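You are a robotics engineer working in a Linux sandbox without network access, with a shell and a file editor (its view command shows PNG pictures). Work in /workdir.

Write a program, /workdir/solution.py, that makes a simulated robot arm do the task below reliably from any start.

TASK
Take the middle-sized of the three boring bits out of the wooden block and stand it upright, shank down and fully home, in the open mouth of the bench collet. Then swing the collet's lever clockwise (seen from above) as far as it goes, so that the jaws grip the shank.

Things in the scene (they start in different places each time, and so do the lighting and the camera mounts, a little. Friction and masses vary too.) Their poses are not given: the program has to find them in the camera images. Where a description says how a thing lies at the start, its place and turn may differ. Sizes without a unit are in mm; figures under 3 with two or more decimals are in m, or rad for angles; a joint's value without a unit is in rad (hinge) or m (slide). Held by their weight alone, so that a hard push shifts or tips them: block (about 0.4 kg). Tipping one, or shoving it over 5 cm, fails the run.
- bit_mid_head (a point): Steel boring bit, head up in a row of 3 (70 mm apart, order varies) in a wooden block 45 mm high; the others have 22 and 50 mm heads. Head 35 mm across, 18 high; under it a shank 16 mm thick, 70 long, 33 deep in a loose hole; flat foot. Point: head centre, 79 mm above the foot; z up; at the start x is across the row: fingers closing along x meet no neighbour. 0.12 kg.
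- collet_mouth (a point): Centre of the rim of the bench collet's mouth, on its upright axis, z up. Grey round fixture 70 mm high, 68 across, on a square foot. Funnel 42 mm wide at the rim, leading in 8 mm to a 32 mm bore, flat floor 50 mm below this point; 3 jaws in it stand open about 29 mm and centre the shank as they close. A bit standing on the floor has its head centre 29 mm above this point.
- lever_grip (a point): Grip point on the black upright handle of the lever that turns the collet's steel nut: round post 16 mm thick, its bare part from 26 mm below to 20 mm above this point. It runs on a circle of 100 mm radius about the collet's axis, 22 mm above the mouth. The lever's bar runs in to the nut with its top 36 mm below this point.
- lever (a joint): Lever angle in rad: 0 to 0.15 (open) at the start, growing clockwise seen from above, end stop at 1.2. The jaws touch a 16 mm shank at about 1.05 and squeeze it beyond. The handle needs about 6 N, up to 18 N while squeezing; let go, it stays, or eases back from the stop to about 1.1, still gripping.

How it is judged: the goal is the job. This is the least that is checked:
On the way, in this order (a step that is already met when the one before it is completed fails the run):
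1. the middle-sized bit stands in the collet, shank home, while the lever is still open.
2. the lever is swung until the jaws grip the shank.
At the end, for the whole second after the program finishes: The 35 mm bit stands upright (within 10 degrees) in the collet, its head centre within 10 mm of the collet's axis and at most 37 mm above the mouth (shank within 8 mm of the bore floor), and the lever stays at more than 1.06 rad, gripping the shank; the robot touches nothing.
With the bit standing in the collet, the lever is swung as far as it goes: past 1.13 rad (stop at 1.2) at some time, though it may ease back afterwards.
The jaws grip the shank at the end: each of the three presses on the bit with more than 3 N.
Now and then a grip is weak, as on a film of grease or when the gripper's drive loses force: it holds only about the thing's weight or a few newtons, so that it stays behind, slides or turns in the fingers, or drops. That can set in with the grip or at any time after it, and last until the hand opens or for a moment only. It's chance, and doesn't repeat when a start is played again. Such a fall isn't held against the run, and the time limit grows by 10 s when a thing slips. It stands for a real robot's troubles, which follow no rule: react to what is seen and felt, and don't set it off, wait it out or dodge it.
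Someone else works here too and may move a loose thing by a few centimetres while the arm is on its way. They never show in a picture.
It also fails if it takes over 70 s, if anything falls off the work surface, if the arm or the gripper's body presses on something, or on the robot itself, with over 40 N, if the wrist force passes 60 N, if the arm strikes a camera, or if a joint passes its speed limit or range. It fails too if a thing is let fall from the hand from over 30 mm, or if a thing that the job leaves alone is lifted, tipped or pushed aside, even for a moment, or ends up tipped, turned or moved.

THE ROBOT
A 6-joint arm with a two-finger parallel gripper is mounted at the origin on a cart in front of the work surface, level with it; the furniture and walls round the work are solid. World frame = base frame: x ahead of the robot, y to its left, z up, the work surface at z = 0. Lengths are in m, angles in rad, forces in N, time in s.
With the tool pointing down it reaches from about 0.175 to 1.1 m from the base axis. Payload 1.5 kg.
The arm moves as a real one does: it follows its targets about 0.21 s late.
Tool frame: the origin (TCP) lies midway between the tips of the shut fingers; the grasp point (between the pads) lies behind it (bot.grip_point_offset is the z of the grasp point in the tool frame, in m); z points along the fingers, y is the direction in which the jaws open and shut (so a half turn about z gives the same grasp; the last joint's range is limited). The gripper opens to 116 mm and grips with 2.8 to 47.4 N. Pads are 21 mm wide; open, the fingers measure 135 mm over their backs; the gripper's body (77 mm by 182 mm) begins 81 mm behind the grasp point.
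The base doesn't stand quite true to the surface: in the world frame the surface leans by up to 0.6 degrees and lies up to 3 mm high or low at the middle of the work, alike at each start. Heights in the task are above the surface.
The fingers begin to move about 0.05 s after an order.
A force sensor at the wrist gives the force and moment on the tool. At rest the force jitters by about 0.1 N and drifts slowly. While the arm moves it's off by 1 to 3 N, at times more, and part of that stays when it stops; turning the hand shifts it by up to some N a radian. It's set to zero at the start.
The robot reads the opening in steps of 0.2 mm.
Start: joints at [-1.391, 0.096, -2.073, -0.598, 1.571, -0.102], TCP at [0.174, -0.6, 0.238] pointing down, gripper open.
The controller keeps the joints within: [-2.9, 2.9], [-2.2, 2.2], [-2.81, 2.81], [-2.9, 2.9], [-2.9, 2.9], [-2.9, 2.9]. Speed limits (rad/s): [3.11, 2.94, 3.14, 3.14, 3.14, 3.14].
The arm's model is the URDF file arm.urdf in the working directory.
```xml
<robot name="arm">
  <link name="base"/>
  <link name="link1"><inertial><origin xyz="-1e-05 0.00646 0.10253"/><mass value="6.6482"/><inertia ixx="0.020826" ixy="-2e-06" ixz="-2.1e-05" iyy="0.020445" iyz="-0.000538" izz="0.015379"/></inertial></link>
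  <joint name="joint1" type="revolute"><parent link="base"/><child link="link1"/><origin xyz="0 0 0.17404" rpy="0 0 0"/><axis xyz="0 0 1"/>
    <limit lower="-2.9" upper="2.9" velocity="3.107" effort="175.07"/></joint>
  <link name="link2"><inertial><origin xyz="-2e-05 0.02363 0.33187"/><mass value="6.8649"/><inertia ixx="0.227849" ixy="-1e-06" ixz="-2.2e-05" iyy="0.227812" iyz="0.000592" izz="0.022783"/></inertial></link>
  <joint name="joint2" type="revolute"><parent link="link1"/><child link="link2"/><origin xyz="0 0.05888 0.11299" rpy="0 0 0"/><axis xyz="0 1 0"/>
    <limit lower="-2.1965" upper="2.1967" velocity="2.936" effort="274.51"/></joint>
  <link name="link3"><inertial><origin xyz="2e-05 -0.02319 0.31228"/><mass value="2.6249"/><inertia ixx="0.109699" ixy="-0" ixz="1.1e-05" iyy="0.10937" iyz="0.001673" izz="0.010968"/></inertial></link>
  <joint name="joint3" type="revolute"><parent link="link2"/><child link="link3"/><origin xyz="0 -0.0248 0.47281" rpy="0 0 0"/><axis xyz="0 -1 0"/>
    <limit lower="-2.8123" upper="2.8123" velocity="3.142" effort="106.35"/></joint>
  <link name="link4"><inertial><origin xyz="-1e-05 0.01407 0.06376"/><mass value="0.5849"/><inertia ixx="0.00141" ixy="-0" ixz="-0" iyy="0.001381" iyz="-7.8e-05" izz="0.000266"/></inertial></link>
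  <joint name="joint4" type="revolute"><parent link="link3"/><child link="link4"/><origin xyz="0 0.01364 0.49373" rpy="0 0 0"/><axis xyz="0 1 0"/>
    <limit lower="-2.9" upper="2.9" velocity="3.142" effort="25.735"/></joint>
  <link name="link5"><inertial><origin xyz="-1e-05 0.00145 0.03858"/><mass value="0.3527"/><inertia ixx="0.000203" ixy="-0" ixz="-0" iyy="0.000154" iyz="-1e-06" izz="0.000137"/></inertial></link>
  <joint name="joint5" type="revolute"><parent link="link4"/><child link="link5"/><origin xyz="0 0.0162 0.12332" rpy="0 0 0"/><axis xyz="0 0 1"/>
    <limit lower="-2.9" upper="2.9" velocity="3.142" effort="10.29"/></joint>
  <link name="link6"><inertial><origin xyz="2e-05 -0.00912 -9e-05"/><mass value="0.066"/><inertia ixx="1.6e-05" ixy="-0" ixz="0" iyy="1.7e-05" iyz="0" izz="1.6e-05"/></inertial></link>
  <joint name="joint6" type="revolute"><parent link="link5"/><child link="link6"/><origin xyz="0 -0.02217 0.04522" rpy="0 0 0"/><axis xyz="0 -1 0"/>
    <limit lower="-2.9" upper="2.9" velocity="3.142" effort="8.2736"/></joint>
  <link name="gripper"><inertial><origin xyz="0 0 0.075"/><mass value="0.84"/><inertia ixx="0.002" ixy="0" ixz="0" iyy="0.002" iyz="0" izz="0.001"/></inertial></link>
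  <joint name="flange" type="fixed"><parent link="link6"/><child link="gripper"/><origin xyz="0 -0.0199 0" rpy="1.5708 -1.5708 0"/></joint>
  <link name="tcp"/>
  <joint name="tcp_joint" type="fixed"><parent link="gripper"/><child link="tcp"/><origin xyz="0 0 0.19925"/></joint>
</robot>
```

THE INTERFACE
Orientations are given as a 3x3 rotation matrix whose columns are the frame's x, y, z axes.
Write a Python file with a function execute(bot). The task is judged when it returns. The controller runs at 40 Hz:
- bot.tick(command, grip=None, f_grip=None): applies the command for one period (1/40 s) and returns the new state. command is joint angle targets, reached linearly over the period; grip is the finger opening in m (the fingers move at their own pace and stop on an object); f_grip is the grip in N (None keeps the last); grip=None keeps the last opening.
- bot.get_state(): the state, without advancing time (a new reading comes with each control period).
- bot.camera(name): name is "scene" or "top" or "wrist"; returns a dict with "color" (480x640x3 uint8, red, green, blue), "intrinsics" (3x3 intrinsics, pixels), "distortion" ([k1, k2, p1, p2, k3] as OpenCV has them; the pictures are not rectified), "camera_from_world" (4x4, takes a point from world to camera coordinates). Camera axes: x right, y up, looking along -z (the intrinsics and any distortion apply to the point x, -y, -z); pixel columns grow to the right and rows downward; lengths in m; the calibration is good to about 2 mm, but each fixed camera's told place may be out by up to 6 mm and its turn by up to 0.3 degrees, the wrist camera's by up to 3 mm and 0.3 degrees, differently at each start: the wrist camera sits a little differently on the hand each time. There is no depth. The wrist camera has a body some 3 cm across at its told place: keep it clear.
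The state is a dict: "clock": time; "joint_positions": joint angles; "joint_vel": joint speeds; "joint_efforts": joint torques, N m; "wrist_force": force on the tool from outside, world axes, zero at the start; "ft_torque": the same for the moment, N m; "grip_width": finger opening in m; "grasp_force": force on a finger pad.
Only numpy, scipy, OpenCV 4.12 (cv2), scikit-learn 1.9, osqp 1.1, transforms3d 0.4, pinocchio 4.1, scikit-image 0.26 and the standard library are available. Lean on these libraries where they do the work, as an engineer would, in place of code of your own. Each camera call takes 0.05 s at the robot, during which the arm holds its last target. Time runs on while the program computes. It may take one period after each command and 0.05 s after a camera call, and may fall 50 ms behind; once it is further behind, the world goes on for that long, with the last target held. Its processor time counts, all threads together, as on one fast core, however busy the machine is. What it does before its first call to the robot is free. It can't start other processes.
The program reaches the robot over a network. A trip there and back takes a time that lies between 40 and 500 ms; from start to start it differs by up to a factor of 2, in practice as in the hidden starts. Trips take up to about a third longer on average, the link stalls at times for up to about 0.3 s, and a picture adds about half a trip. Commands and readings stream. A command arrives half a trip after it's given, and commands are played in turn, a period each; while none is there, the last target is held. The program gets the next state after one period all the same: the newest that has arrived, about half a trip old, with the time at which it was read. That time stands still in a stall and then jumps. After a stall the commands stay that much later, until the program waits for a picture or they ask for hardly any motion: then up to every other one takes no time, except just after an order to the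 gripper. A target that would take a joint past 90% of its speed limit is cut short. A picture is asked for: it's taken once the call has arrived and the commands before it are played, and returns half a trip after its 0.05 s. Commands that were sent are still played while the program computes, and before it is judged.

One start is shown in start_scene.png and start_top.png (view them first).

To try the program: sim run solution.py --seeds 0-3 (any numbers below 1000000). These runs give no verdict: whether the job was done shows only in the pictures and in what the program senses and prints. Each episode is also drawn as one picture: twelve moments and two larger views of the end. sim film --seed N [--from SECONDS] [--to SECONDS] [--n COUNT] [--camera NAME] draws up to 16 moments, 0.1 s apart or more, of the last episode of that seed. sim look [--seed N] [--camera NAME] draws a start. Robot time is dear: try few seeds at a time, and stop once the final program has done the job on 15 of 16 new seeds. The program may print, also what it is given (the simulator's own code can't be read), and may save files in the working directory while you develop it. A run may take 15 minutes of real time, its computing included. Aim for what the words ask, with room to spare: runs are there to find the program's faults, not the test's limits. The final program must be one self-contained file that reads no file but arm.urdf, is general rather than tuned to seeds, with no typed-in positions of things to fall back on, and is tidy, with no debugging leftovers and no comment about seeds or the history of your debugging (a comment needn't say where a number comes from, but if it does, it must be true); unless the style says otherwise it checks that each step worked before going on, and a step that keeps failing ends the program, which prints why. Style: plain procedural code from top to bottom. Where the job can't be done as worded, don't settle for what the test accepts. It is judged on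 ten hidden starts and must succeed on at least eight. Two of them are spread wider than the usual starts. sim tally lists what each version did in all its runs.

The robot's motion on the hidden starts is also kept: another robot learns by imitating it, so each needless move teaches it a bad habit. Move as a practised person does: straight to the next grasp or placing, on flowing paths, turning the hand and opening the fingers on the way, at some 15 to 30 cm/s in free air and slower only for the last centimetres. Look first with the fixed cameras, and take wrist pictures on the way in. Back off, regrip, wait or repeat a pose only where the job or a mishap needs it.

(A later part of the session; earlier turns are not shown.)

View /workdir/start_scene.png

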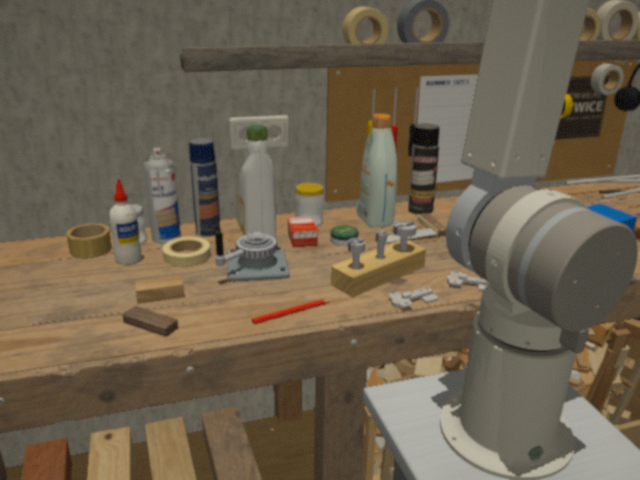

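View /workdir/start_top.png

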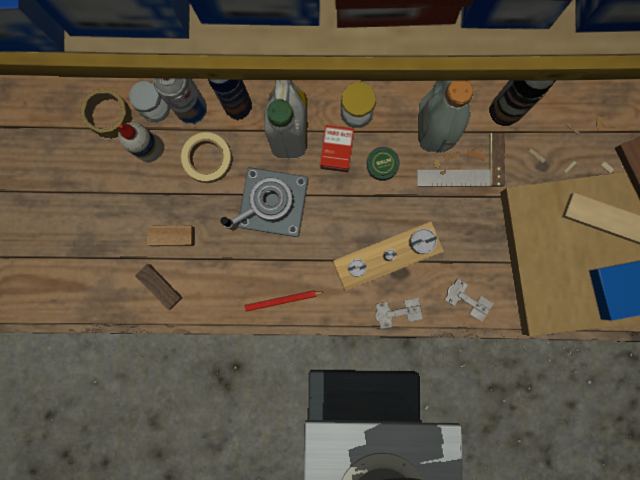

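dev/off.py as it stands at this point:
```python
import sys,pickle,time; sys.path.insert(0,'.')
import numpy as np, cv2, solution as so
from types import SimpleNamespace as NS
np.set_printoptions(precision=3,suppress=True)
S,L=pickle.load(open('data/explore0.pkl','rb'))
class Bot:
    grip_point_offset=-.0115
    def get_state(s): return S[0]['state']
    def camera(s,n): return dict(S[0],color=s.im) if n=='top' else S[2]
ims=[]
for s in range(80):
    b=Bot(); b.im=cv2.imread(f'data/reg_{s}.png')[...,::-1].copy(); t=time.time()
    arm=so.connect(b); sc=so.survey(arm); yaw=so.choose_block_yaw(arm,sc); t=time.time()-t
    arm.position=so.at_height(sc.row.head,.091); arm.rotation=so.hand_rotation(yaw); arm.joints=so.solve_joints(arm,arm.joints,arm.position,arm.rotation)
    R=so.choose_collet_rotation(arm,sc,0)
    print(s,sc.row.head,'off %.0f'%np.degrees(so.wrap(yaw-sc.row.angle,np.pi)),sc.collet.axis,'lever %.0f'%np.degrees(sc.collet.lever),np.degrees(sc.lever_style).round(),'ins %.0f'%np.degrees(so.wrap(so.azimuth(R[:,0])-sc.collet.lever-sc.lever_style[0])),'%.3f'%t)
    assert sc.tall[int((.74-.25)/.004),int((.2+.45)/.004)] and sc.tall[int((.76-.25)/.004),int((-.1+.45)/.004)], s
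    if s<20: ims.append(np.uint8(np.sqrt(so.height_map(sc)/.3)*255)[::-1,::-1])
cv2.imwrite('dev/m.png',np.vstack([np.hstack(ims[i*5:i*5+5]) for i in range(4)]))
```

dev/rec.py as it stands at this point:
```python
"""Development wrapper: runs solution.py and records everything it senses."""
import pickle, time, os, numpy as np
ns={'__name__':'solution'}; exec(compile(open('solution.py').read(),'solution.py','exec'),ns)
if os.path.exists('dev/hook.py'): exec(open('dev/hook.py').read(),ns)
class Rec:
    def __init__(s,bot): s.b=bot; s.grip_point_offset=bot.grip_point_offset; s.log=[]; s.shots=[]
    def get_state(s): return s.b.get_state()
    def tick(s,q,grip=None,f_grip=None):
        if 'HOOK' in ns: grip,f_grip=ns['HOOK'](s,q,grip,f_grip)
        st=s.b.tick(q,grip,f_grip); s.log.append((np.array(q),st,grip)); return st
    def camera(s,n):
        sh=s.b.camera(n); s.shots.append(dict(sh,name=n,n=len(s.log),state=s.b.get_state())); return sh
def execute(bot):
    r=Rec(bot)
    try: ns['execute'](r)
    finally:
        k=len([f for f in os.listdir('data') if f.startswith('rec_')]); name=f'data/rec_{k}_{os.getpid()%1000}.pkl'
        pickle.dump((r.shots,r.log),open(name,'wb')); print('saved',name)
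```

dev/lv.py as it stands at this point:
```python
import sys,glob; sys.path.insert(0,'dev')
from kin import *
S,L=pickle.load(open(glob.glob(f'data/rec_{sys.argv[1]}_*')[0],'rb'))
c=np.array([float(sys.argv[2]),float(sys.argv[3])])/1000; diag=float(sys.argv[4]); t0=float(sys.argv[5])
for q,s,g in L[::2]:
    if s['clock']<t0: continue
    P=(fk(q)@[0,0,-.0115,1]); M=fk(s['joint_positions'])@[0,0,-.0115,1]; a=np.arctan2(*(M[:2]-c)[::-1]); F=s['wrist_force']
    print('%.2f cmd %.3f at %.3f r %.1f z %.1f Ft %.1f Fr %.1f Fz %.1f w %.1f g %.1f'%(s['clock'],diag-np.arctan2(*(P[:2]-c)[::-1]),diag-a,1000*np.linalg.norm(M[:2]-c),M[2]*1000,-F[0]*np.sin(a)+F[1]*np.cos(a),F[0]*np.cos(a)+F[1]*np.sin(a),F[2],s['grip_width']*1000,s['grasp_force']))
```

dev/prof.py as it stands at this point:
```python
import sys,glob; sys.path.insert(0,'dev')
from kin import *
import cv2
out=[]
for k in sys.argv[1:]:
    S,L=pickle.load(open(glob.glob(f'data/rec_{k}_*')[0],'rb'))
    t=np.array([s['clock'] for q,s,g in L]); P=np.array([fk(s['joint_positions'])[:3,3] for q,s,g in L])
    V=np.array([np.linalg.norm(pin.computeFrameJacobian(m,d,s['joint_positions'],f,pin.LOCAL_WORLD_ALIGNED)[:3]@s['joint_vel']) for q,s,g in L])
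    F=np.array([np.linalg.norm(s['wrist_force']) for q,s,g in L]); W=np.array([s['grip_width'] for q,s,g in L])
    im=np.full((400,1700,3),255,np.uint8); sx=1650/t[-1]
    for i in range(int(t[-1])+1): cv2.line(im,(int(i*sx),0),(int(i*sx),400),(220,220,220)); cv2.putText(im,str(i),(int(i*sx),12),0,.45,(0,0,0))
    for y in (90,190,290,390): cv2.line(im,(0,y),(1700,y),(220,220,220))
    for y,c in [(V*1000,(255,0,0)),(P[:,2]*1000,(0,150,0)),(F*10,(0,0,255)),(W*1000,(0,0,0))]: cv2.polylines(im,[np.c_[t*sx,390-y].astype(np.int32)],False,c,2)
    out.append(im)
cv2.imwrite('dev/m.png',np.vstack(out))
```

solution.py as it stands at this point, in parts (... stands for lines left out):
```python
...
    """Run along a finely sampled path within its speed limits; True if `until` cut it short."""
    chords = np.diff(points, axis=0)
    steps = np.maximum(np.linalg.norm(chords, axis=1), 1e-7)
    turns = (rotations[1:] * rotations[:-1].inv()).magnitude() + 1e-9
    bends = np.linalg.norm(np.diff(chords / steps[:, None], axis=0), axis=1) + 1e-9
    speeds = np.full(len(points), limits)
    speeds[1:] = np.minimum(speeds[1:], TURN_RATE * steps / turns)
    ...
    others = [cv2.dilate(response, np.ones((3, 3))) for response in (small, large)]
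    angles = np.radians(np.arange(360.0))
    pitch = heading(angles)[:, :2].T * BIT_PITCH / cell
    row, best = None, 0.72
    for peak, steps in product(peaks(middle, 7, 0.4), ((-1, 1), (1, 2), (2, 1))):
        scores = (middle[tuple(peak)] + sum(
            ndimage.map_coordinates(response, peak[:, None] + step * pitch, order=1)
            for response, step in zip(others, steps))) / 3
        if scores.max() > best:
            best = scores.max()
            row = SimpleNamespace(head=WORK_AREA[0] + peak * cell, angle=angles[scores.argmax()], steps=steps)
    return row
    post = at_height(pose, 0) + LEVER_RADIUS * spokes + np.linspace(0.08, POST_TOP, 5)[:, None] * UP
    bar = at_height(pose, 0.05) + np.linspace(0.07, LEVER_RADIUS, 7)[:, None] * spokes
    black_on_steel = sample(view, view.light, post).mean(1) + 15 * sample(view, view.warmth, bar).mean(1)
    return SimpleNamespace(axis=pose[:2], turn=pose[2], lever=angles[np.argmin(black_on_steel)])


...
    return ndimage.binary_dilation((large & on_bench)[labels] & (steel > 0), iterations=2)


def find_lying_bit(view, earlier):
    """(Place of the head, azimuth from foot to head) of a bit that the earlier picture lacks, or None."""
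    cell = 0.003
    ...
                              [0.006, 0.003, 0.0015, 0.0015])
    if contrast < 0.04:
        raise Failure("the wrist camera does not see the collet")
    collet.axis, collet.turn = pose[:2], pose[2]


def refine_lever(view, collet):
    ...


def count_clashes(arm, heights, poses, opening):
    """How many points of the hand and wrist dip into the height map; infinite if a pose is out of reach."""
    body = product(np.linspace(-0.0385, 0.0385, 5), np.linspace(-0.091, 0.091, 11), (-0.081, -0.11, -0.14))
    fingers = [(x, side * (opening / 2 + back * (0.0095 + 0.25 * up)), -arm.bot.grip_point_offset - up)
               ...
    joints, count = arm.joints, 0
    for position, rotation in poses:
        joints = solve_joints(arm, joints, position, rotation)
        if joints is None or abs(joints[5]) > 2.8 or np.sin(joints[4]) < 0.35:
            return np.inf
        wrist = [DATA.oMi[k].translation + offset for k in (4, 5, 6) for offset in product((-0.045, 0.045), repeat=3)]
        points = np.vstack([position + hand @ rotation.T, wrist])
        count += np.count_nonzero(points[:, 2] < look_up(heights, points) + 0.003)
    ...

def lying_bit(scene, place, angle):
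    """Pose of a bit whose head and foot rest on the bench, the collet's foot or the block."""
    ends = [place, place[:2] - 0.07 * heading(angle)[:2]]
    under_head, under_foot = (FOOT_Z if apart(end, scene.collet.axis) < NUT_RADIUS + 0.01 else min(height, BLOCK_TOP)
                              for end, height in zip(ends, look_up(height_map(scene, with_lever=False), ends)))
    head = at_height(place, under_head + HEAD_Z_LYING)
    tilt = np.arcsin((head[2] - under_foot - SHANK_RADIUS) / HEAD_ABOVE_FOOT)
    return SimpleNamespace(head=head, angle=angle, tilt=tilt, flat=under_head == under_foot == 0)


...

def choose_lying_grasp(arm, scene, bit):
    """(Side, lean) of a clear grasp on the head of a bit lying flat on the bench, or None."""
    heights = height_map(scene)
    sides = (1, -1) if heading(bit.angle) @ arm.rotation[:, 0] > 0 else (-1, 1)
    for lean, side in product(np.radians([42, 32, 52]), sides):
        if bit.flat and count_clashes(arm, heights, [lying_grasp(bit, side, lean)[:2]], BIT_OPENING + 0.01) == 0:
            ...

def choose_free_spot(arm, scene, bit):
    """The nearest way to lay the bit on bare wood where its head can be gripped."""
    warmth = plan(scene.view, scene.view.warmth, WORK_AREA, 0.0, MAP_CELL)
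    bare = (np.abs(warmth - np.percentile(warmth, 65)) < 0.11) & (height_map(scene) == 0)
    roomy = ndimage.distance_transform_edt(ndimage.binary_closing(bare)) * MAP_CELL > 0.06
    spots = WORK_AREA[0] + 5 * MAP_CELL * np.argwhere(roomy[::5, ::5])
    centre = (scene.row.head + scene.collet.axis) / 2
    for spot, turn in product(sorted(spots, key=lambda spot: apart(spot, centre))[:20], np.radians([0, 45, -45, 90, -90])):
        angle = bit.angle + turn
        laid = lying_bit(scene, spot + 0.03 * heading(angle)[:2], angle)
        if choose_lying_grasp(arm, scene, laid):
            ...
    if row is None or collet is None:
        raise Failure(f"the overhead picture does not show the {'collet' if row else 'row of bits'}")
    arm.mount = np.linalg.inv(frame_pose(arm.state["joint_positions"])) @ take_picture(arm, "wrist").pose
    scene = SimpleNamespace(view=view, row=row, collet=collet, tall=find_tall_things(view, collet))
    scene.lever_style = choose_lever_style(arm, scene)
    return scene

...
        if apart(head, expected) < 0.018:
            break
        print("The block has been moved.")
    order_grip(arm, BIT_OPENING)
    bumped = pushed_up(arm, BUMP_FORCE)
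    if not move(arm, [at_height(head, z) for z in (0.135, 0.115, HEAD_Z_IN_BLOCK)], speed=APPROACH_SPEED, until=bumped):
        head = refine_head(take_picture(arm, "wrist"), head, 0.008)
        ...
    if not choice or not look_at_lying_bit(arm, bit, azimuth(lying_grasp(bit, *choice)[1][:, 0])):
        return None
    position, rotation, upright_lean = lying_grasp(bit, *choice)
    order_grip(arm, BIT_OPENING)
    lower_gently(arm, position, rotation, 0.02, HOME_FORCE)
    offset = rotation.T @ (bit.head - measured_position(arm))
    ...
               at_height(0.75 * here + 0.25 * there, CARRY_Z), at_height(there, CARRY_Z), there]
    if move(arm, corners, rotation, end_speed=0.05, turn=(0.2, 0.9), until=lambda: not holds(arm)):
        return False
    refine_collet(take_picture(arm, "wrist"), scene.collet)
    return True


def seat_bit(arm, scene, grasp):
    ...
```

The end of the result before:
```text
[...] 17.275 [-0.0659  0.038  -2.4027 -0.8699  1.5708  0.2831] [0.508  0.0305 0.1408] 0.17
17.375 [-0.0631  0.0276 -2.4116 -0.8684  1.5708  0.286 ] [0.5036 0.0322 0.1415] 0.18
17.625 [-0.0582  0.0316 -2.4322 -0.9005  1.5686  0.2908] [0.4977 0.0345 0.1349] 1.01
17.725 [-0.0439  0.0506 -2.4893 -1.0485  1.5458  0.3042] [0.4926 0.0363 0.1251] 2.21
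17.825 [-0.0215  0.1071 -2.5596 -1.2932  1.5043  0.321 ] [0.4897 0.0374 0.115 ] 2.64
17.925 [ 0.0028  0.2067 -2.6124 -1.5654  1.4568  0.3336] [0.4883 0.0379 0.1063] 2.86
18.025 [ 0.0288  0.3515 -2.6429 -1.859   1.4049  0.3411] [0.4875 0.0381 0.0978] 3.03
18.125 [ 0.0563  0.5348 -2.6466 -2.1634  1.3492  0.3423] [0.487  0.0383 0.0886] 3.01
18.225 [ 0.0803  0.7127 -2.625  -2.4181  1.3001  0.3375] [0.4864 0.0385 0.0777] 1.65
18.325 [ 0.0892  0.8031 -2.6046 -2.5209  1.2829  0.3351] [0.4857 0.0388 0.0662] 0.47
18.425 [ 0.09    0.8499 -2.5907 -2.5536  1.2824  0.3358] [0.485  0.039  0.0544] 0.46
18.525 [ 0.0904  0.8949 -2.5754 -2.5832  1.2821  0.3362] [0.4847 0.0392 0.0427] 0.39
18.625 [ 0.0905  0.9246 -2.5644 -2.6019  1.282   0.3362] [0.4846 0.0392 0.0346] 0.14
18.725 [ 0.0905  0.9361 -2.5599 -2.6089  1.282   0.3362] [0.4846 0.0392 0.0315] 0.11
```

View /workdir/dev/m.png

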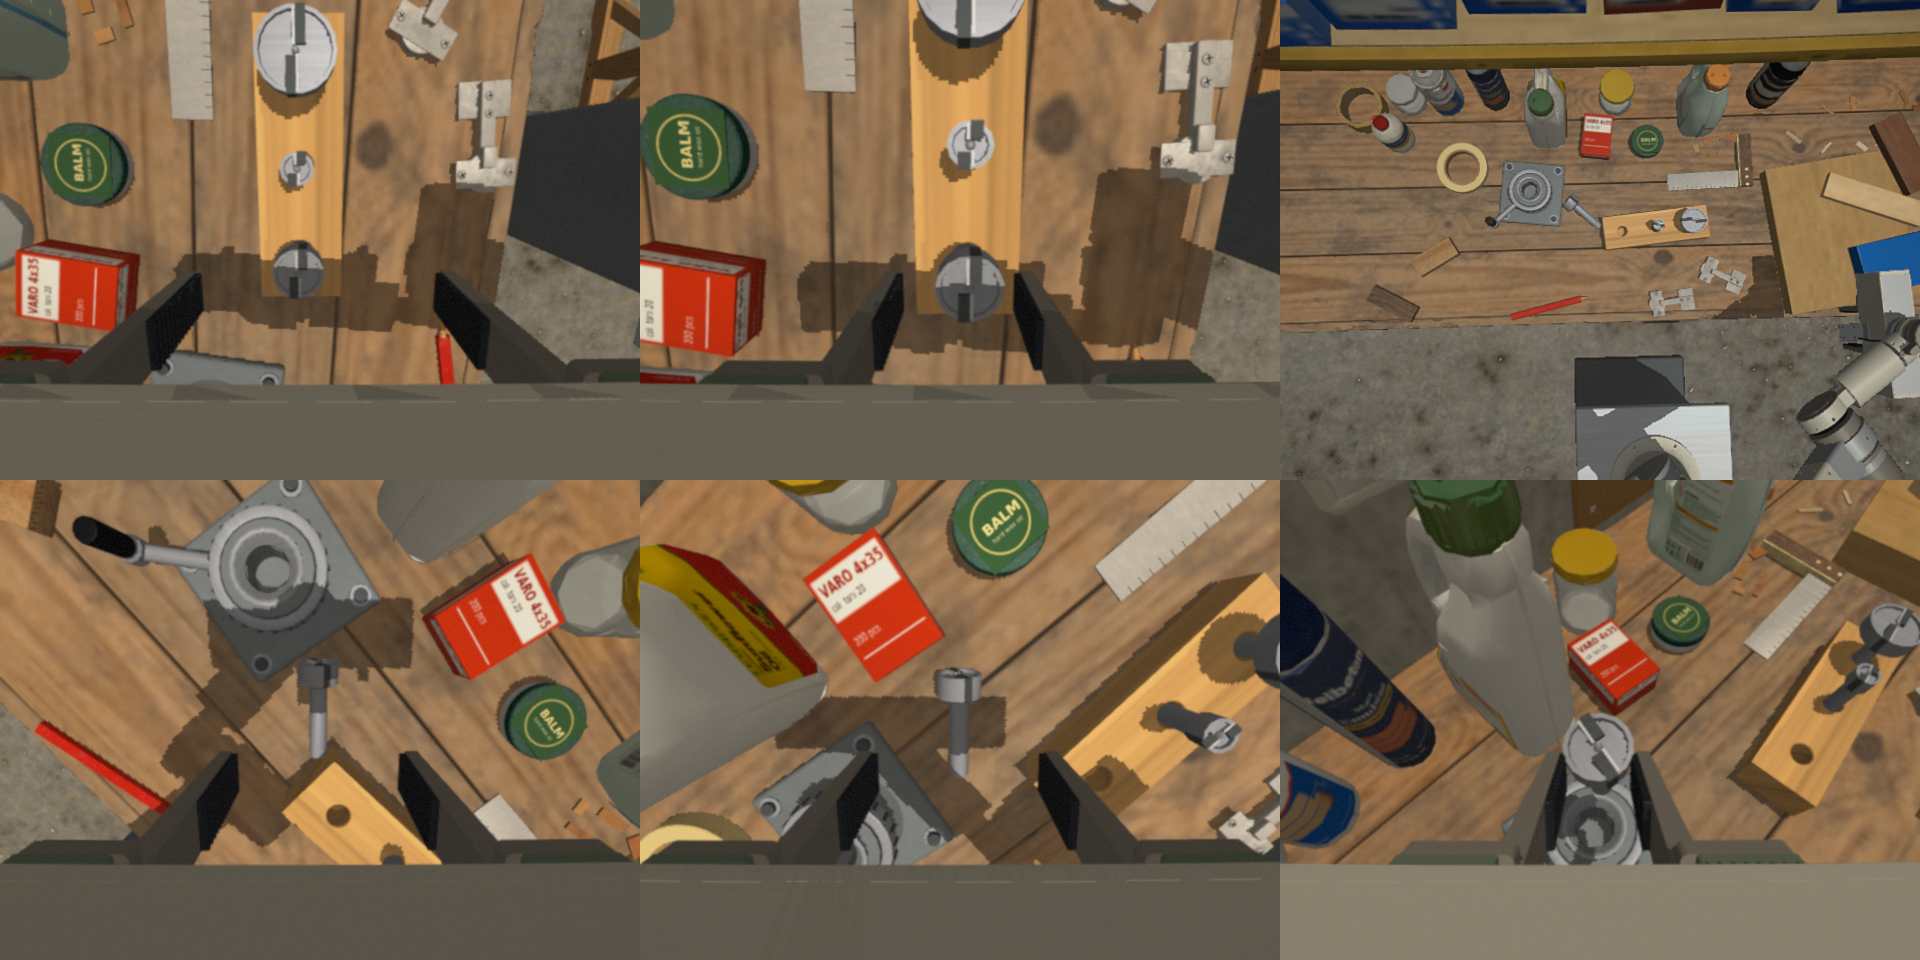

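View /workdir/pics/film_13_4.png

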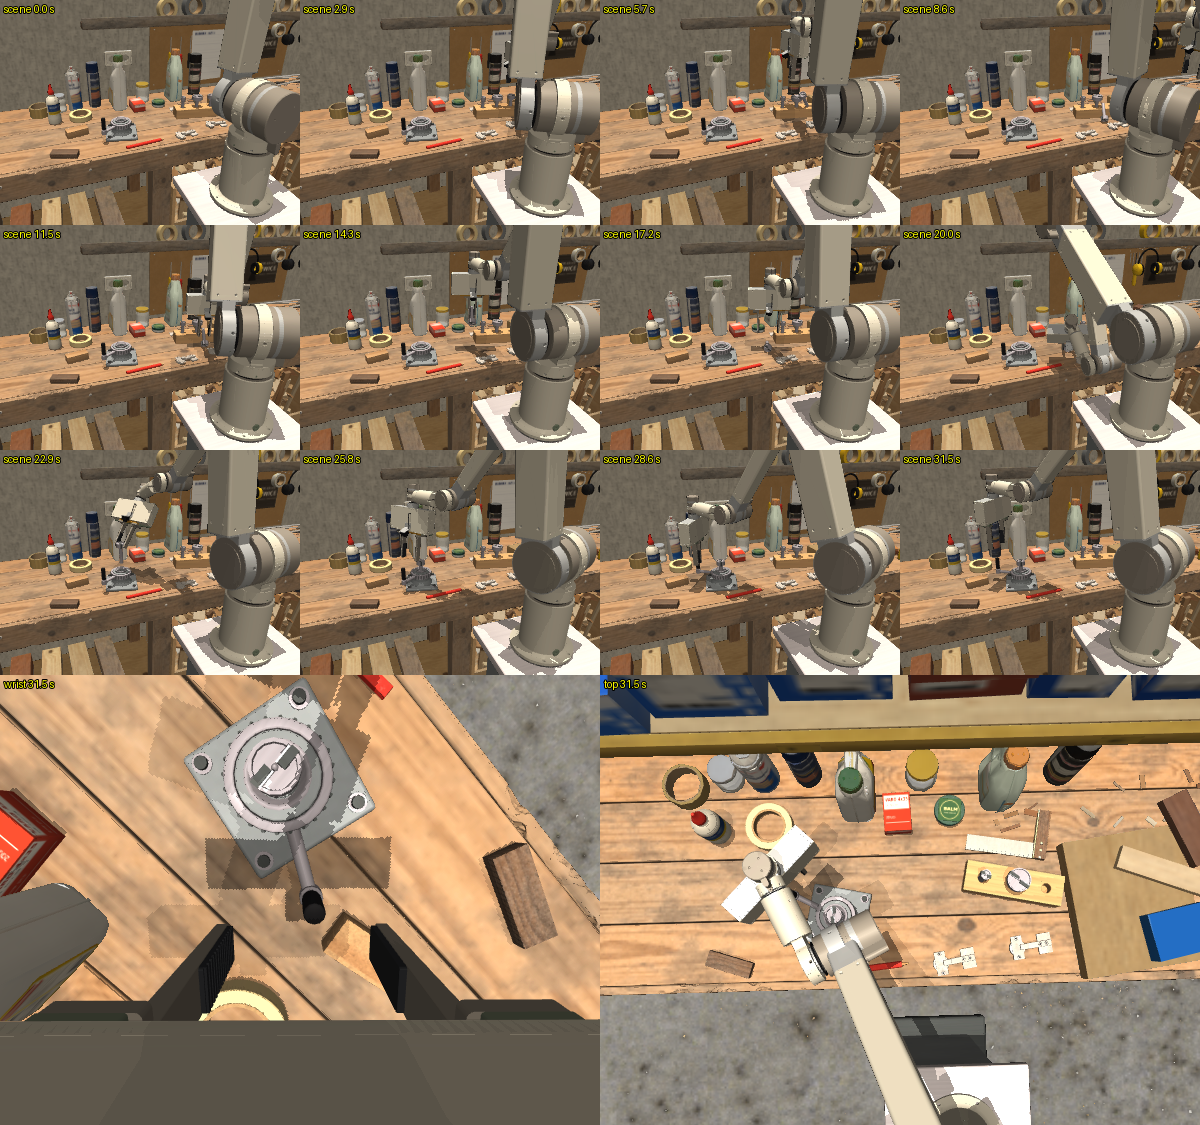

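```bash
cd /workdir; cat > dev/ed.py <<'E'
s=open('solution.py').read()
def rep(a,b):
    global s
    assert s.count(a)==1,a
    s=s.replace(a,b)
def between(a,b,new):
    global s
    i=s.index(a); j=s.index(b,i); s=s[:i]+new+s[j:]
def save(): open('solution.py','w').write(s)
E
python3 - <<'E'
exec(open('dev/ed.py').read())
rep("    turns = (rotations[1:] * rotations[:-1].inv()).magnitude() + 1e-9\n",
"    spins = (rotations[1:] * rotations[:-1].inv()).as_rotvec() * [2, 2, 1]  # tilting asks more of the joints\n    turns = np.linalg.norm(spins, axis=1) + 1e-9\n")
rep('''        if joints is None or abs(joints[5]) > 2.8 or np.sin(joints[4]) < 0.35:
            return np.inf
''','''        if joints is None or abs(joints[3]) > 2.0 or np.sin(joints[4]) < 0.35 or abs(joints[5]) > 2.8:
            return np.inf  # out of reach, or the wrist is folded, nearly singular or near its limit
''')
rep('''"""How many points of the hand and wrist dip into the height map; infinite if a pose is out of reach."""''','''"""How many points of the hand and wrist dip into the height map over these poses, taken in turn."""''')
rep("row, best = None, 0.72","row, best = None, 0.6")
rep('''        scores = (middle[tuple(peak)] + sum(
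            ndimage.map_coordinates(response, peak[:, None] + step * pitch, order=1)
            for response, step in zip(others, steps))) / 3
        if scores.max() > best:
''','''        pair = [ndimage.map_coordinates(response, peak[:, None] + step * pitch, order=1)
                for response, step in zip(others, steps)]
        scores = (middle[tuple(peak)] + sum(pair)) / 3 * (np.minimum(*pair) > 0.45)
        if scores.max() > best:
''')
rep("product(peaks(middle, 7, 0.4)","product(peaks(middle, 7, 0.65)")
rep("row, best = None, 0.6","row, best = None, 0.7")
rep("lever=angles[np.argmin(black_on_steel)])","lever=angles[np.argmin(black_on_steel)], seen_close=False)")
rep("    collet.axis, collet.turn = pose[:2], pose[2]\n","    collet.axis, collet.turn, collet.seen_close = pose[:2], pose[2], True\n")
rep('''def find_lying_bit(''','''def find_clutter(view):
    """Map cells that are not bare wood."""
    warmth = plan(view, view.warmth, WORK_AREA, 0.0, MAP_CELL)
    return ndimage.binary_opening(np.abs(warmth - np.percentile(warmth, 65)) > 0.13, np.ones((2, 2)))


def find_lying_bit(''')
rep("collet=collet, tall=find_tall_things(view, collet))","collet=collet,\n                            tall=find_tall_things(view, collet), clutter=find_clutter(view))")
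rep('''    return SimpleNamespace(head=head, angle=angle, tilt=tilt, flat=under_head == under_foot == 0)''',
'''    flat = under_head == under_foot == 0 and not look_up(scene.clutter, np.linspace(*ends, 12)).any()
    return SimpleNamespace(head=head, angle=angle, tilt=tilt, flat=flat)''')
rep("ends = [place, place[:2]","ends = [place[:2], place[:2]")
rep('''    heights = height_map(scene)
    sides =''','''    heights = np.maximum(height_map(scene), 0.035 * scene.clutter)
    sides =''')
between("    warmth = plan(scene.view","        angle = bit.angle + turn",'''    roomy = ndimage.distance_transform_edt(~scene.clutter & (height_map(scene) == 0)) * MAP_CELL > 0.06
    centre = (scene.row.head + scene.collet.axis) / 2
    spots = sorted(WORK_AREA[0] + 5 * MAP_CELL * np.argwhere(roomy[::5, ::5]), key=lambda spot: apart(spot, centre))
    for spot, turn in product(spots[:20], np.radians([0, 45, -45, 90, -90, 135, -135])):
''')
rep('''    refine_collet(take_picture(arm, "wrist"), scene.collet)
    return True
''','''    if lean == 0:  # a leaning hand hides the collet
        refine_collet(take_picture(arm, "wrist"), scene.collet)
    return True
''')
rep('''    order_grip(arm, BIT_OPENING)
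    aside =''','''    order_grip(arm, WIDE_OPENING)
    if not scene.collet.seen_close:  # needed now, as a fallen bit is brought there with a leaning hand
        fly_to(arm, at_height(scene.collet.axis, CARRY_Z), choose_collet_rotation(arm, scene, 0.0), end_speed=0.0)
        refine_collet(take_picture(arm, "wrist"), scene.collet)
    aside =''')
save()
E
python3 dev/off.py | wc -l
sim run dev/rec.py --seeds 4,10
(cat dev/hook_drop.py; echo "WHEN=lambda d: d[1]>0.2 and d[2]<0.075") > dev/hook.py; sim run dev/rec.py --seeds 0
cat > dev/hook.py <<'E'
_h=dict(on=None,done=False)
def HOOK(rec,q,grip,f):
    if grip is not None and abs(grip-0.018)<1e-6 and not _h['done']: _h['on']=0; _h['done']=True
    if _h['on'] is not None:
        _h['on']+=1
        if _h['on']==35: _h['on']=None; print('HOOK weak'); return 0.018,2.8
    return grip,f
_rc=refine_collet
def refine_collet(view,collet):
    _rc(view,collet)
_sb=seat_bit
def seat_bit(arm,scene,grasp):
    return _sb(arm,scene,(grasp[0],grasp[1]+np.array([0.016,0.008,0])))
E
sim run dev/rec.py --seeds 18
```

```text
80
seed 4: ran (35.63 s, 0.38 s of it while the program computed)
  peaks (forces smoothed over 0.04 s; joint_speed as a share of its limit): {'wrist_N': 33.19, 'joint_speed': 0.52}
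  printed:
    HOOK drop 4.9583
    The bit has slipped from the fingers at 5.6 s.
    The bit has fallen over at [ 0.457 -0.132].
    The bit stands home in the collet at 28.3 s.
    The lever was swung by 1.17 rad, against 22 N at the end.
    Done: let go, the lever rests 0.08 rad short of its stop.
    saved data/rec_12_921.pkl
seed 10: ran (35.6 s, 0.39 s of it while the program computed)
  peaks (forces smoothed over 0.04 s; joint_speed as a share of its limit): {'wrist_N': 34.13, 'joint_speed': 0.39}
  printed:
    HOOK drop 5.4167
    The bit has slipped from the fingers at 5.8 s.
    The bit has fallen over at [0.574 0.162].
    The bit stands home in the collet at 27.4 s.
    The lever was swung by 1.19 rad, against 22 N at the end.
    Done: let go, the lever rests 0.08 rad short of its stop.
    saved data/rec_11_922.pkl
seed 4 drawn, picture: /workdir/pics/film_15_4.png
seed 10 drawn, picture: /workdir/pics/film_15_10.png
2 run
seed 0: ran (16.42 s, 0.05 s of it while the program computed)
  peaks (forces smoothed over 0.04 s; joint_speed as a share of its limit): {'wrist_N': 34.45, 'joint_speed': 0.38}
  printed:
    HOOK drop 6.55
    The bit has slipped from the fingers at 7.0 s.
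    The bit stands home in the collet at 9.7 s.
    The lever was swung by 1.15 rad, against 22 N at the end.
    Done: let go, the lever rests 0.08 rad short of its stop.
    saved data/rec_13_959.pkl
seed 0 drawn, picture: /workdir/pics/film_16_0.png
1 run
seed 18: ran (19.52 s)
  peaks (forces smoothed over 0.04 s; joint_speed as a share of its limit): {'wrist_N': 35.33, 'joint_speed': 0.42}
  printed:
    The foot has met the collet's rim.
    The bit stands home in the collet at 10.2 s.
    HOOK weak
    The lever was swung by 0.24 rad, against 6 N at the end.
    The lever was swung by 1.11 rad, against 22 N at the end.
    Done: let go, the lever rests 0.09 rad short of its stop.
    saved data/rec_14_979.pkl
seed 18 drawn, picture: /workdir/pics/film_17_18.png
1 run
```

View /workdir/pics/film_17_18.png

View /workdir/pics/film_15_10.png

```bash
cd /workdir; python3 dev/lv.py 14 560 170 2.15 14.5 | tail -48; python3 dev/prof.py 14 11 13
```

View /workdir/dev/m.png

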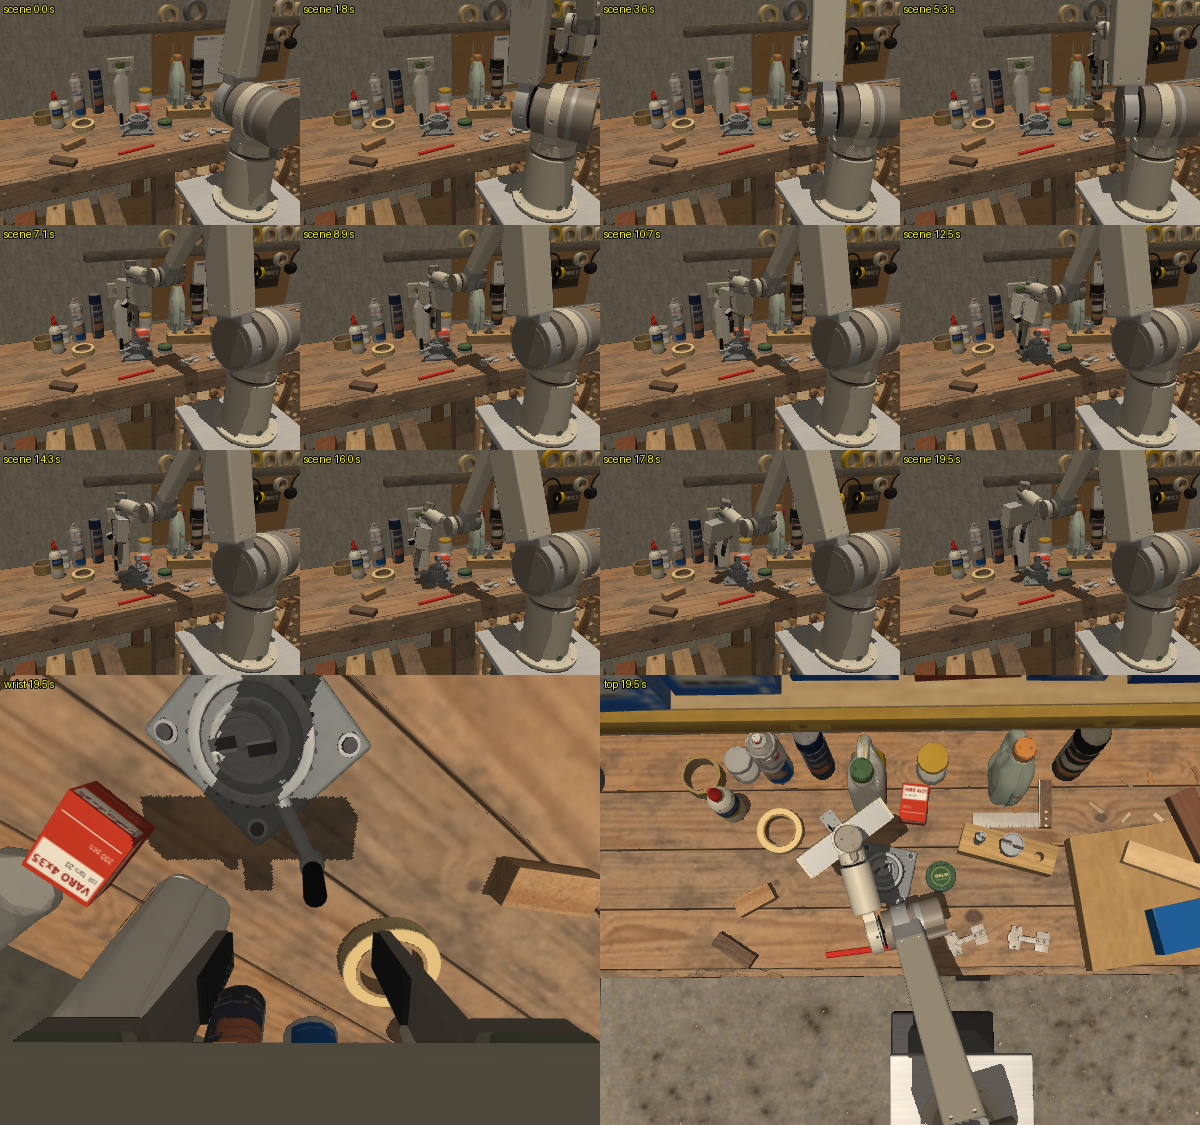

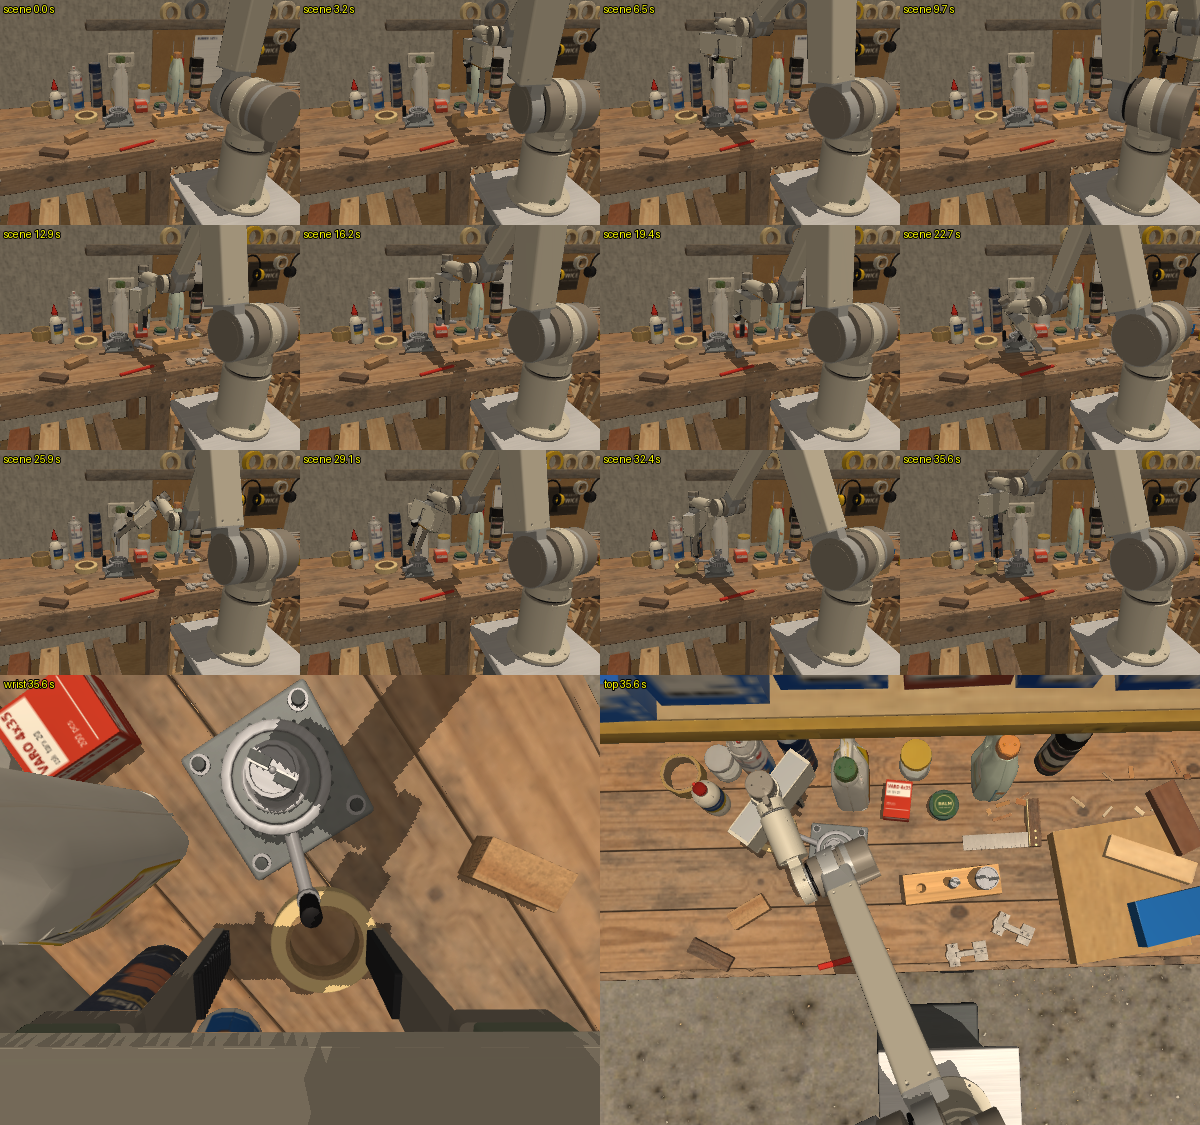

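```text
15.72 cmd 0.456 at 0.429 r 101.1 z 96.5 Ft -1.0 Fr 0.7 Fz 0.4 w 18.1 g 0.0
15.78 cmd 0.500 at 0.428 r 100.9 z 96.2 Ft -0.7 Fr 1.0 Fz 0.0 w 17.9 g 0.0
15.82 cmd 0.560 at 0.430 r 100.8 z 96.0 Ft -0.8 Fr 0.8 Fz 0.7 w 17.9 g 0.0
15.88 cmd 0.625 at 0.435 r 100.8 z 95.7 Ft 0.1 Fr 0.6 Fz 1.3 w 17.9 g 0.0
15.93 cmd 0.690 at 0.441 r 100.9 z 95.0 Ft 5.7 Fr 0.8 Fz 5.3 w 18.1 g 2.7
15.97 cmd 0.755 at 0.452 r 100.6 z 93.8 Ft 5.7 Fr 2.8 Fz 6.2 w 18.1 g 3.0
16.02 cmd 0.820 at 0.475 r 100.1 z 92.7 Ft 6.5 Fr 3.1 Fz 6.3 w 18.1 g 3.4
16.07 cmd 0.886 at 0.516 r 99.6 z 92.0 Ft 6.0 Fr 6.4 Fz 5.5 w 18.1 g 3.6
16.12 cmd 0.951 at 0.570 r 99.2 z 91.8 Ft 5.2 Fr 8.0 Fz 4.1 w 18.1 g 3.8
16.18 cmd 1.013 at 0.631 r 99.0 z 91.9 Ft 5.2 Fr 7.3 Fz 4.8 w 18.1 g 3.8
16.23 cmd 1.059 at 0.694 r 98.8 z 92.0 Ft 5.5 Fr 5.8 Fz 5.3 w 18.1 g 3.6
16.27 cmd 1.087 at 0.758 r 98.6 z 92.1 Ft 5.5 Fr 6.2 Fz 6.0 w 18.1 g 3.5
16.32 cmd 1.101 at 0.821 r 98.3 z 92.1 Ft 4.5 Fr 5.7 Fz 5.2 w 18.1 g 3.5
16.38 cmd 1.113 at 0.880 r 98.2 z 92.2 Ft 4.0 Fr 3.9 Fz 6.4 w 18.1 g 3.4
16.43 cmd 1.126 at 0.932 r 98.0 z 92.3 Ft 5.8 Fr 4.7 Fz 6.9 w 18.1 g 3.3
16.48 cmd 1.139 at 0.972 r 97.9 z 92.2 Ft 4.4 Fr 5.1 Fz 5.2 w 18.1 g 3.2
16.52 cmd 1.151 at 1.002 r 97.8 z 92.2 Ft 4.4 Fr 4.0 Fz 6.8 w 18.1 g 3.8
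16.57 cmd 1.164 at 1.023 r 97.7 z 92.1 Ft 7.4 Fr 1.9 Fz 8.3 w 18.1 g 4.4
16.62 cmd 1.177 at 1.039 r 97.6 z 92.1 Ft 8.9 Fr 2.1 Fz 8.4 w 18.1 g 4.9
16.68 cmd 1.189 at 1.053 r 97.6 z 92.1 Ft 10.5 Fr 2.1 Fz 9.5 w 18.1 g 5.3
16.73 cmd 1.202 at 1.065 r 97.5 z 92.1 Ft 10.8 Fr 1.6 Fz 9.3 w 18.1 g 5.7
16.77 cmd 1.215 at 1.077 r 97.4 z 92.1 Ft 11.8 Fr 0.6 Fz 9.8 w 18.1 g 6.0
16.82 cmd 1.227 at 1.089 r 97.4 z 92.1 Ft 12.7 Fr 0.7 Fz 10.5 w 18.1 g 6.4
16.88 cmd 1.240 at 1.100 r 97.4 z 92.1 Ft 13.5 Fr -0.1 Fz 11.8 w 18.1 g 6.7
16.93 cmd 1.253 at 1.110 r 97.3 z 91.9 Ft 15.0 Fr 1.2 Fz 11.7 w 18.1 g 7.2
16.98 cmd 1.265 at 1.122 r 97.3 z 91.9 Ft 16.7 Fr 1.2 Fz 11.7 w 18.1 g 7.6
17.02 cmd 1.278 at 1.129 r 97.3 z 91.8 Ft 19.9 Fr -1.1 Fz 14.0 w 18.1 g 9.4
17.07 cmd 1.282 at 1.130 r 97.4 z 91.5 Ft 23.6 Fr -0.7 Fz 16.1 w 18.1 g 11.2
17.12 cmd 1.265 at 1.134 r 97.4 z 91.2 Ft 26.0 Fr -0.8 Fz 17.5 w 18.8 g 12.3
17.18 cmd 1.231 at 1.142 r 97.1 z 91.0 Ft 23.7 Fr -1.3 Fz 15.8 w 20.6 g 11.3
17.23 cmd 1.184 at 1.162 r 96.4 z 90.9 Ft 13.1 Fr 0.4 Fz 9.2 w 25.0 g 6.5
17.27 cmd 1.149 at 1.186 r 95.5 z 90.9 Ft 2.9 Fr -0.0 Fz 2.7 w 30.7 g 2.4
17.32 cmd 1.132 at 1.194 r 95.1 z 90.6 Ft 2.6 Fr 0.4 Fz 0.0 w 36.9 g 1.6
17.38 cmd 1.130 at 1.203 r 95.2 z 91.1 Ft 0.2 Fr 1.9 Fz -0.1 w 43.3 g 0.7
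17.43 cmd 1.130 at 1.214 r 95.6 z 92.2 Ft -1.7 Fr 2.3 Fz 0.5 w 49.7 g 0.0
17.48 cmd 1.130 at 1.216 r 96.3 z 93.1 Ft -1.7 Fr 2.3 Fz 0.3 w 56.4 g 0.0
17.52 cmd 1.130 at 1.206 r 96.7 z 93.1 Ft -1.1 Fr 2.9 Fz 1.5 w 63.0 g 0.0
17.57 cmd 1.130 at 1.190 r 96.6 z 92.6 Ft -0.2 Fr 2.7 Fz 0.5 w 69.4 g 0.0
17.62 cmd 1.130 at 1.172 r 96.4 z 91.7 Ft -0.9 Fr 2.7 Fz -0.3 w 73.2 g 0.0
17.68 cmd 1.130 at 1.158 r 96.2 z 91.6 Ft -1.0 Fr 2.1 Fz -0.2 w 74.3 g 0.0
17.73 cmd 1.130 at 1.150 r 96.5 z 93.5 Ft -0.9 Fr 2.2 Fz -0.4 w 74.7 g 0.0
17.77 cmd 1.130 at 1.142 r 96.4 z 96.9 Ft -0.2 Fr 2.2 Fz -0.1 w 74.9 g 0.0
17.82 cmd 1.130 at 1.136 r 96.4 z 102.3 Ft 0.3 Fr 2.6 Fz -0.9 w 74.9 g 0.0
17.88 cmd 1.130 at 1.133 r 96.6 z 110.0 Ft -1.6 Fr 2.9 Fz -0.4 w 74.9 g 0.0
17.93 cmd 1.130 at 1.132 r 96.8 z 118.9 Ft -1.4 Fr 2.8 Fz -1.6 w 74.9 g 0.0
17.98 cmd 1.130 at 1.129 r 96.7 z 128.2 Ft -2.2 Fr 1.3 Fz 0.5 w 74.9 g 0.0
18.02 cmd 1.130 at 1.125 r 96.4 z 137.1 Ft -2.7 Fr 1.7 Fz -0.1 w 74.9 g 0.0
18.07 cmd 1.130 at 1.121 r 96.0 z 145.1 Ft -2.5 Fr 2.8 Fz 1.0 w 74.9 g 0.0
```

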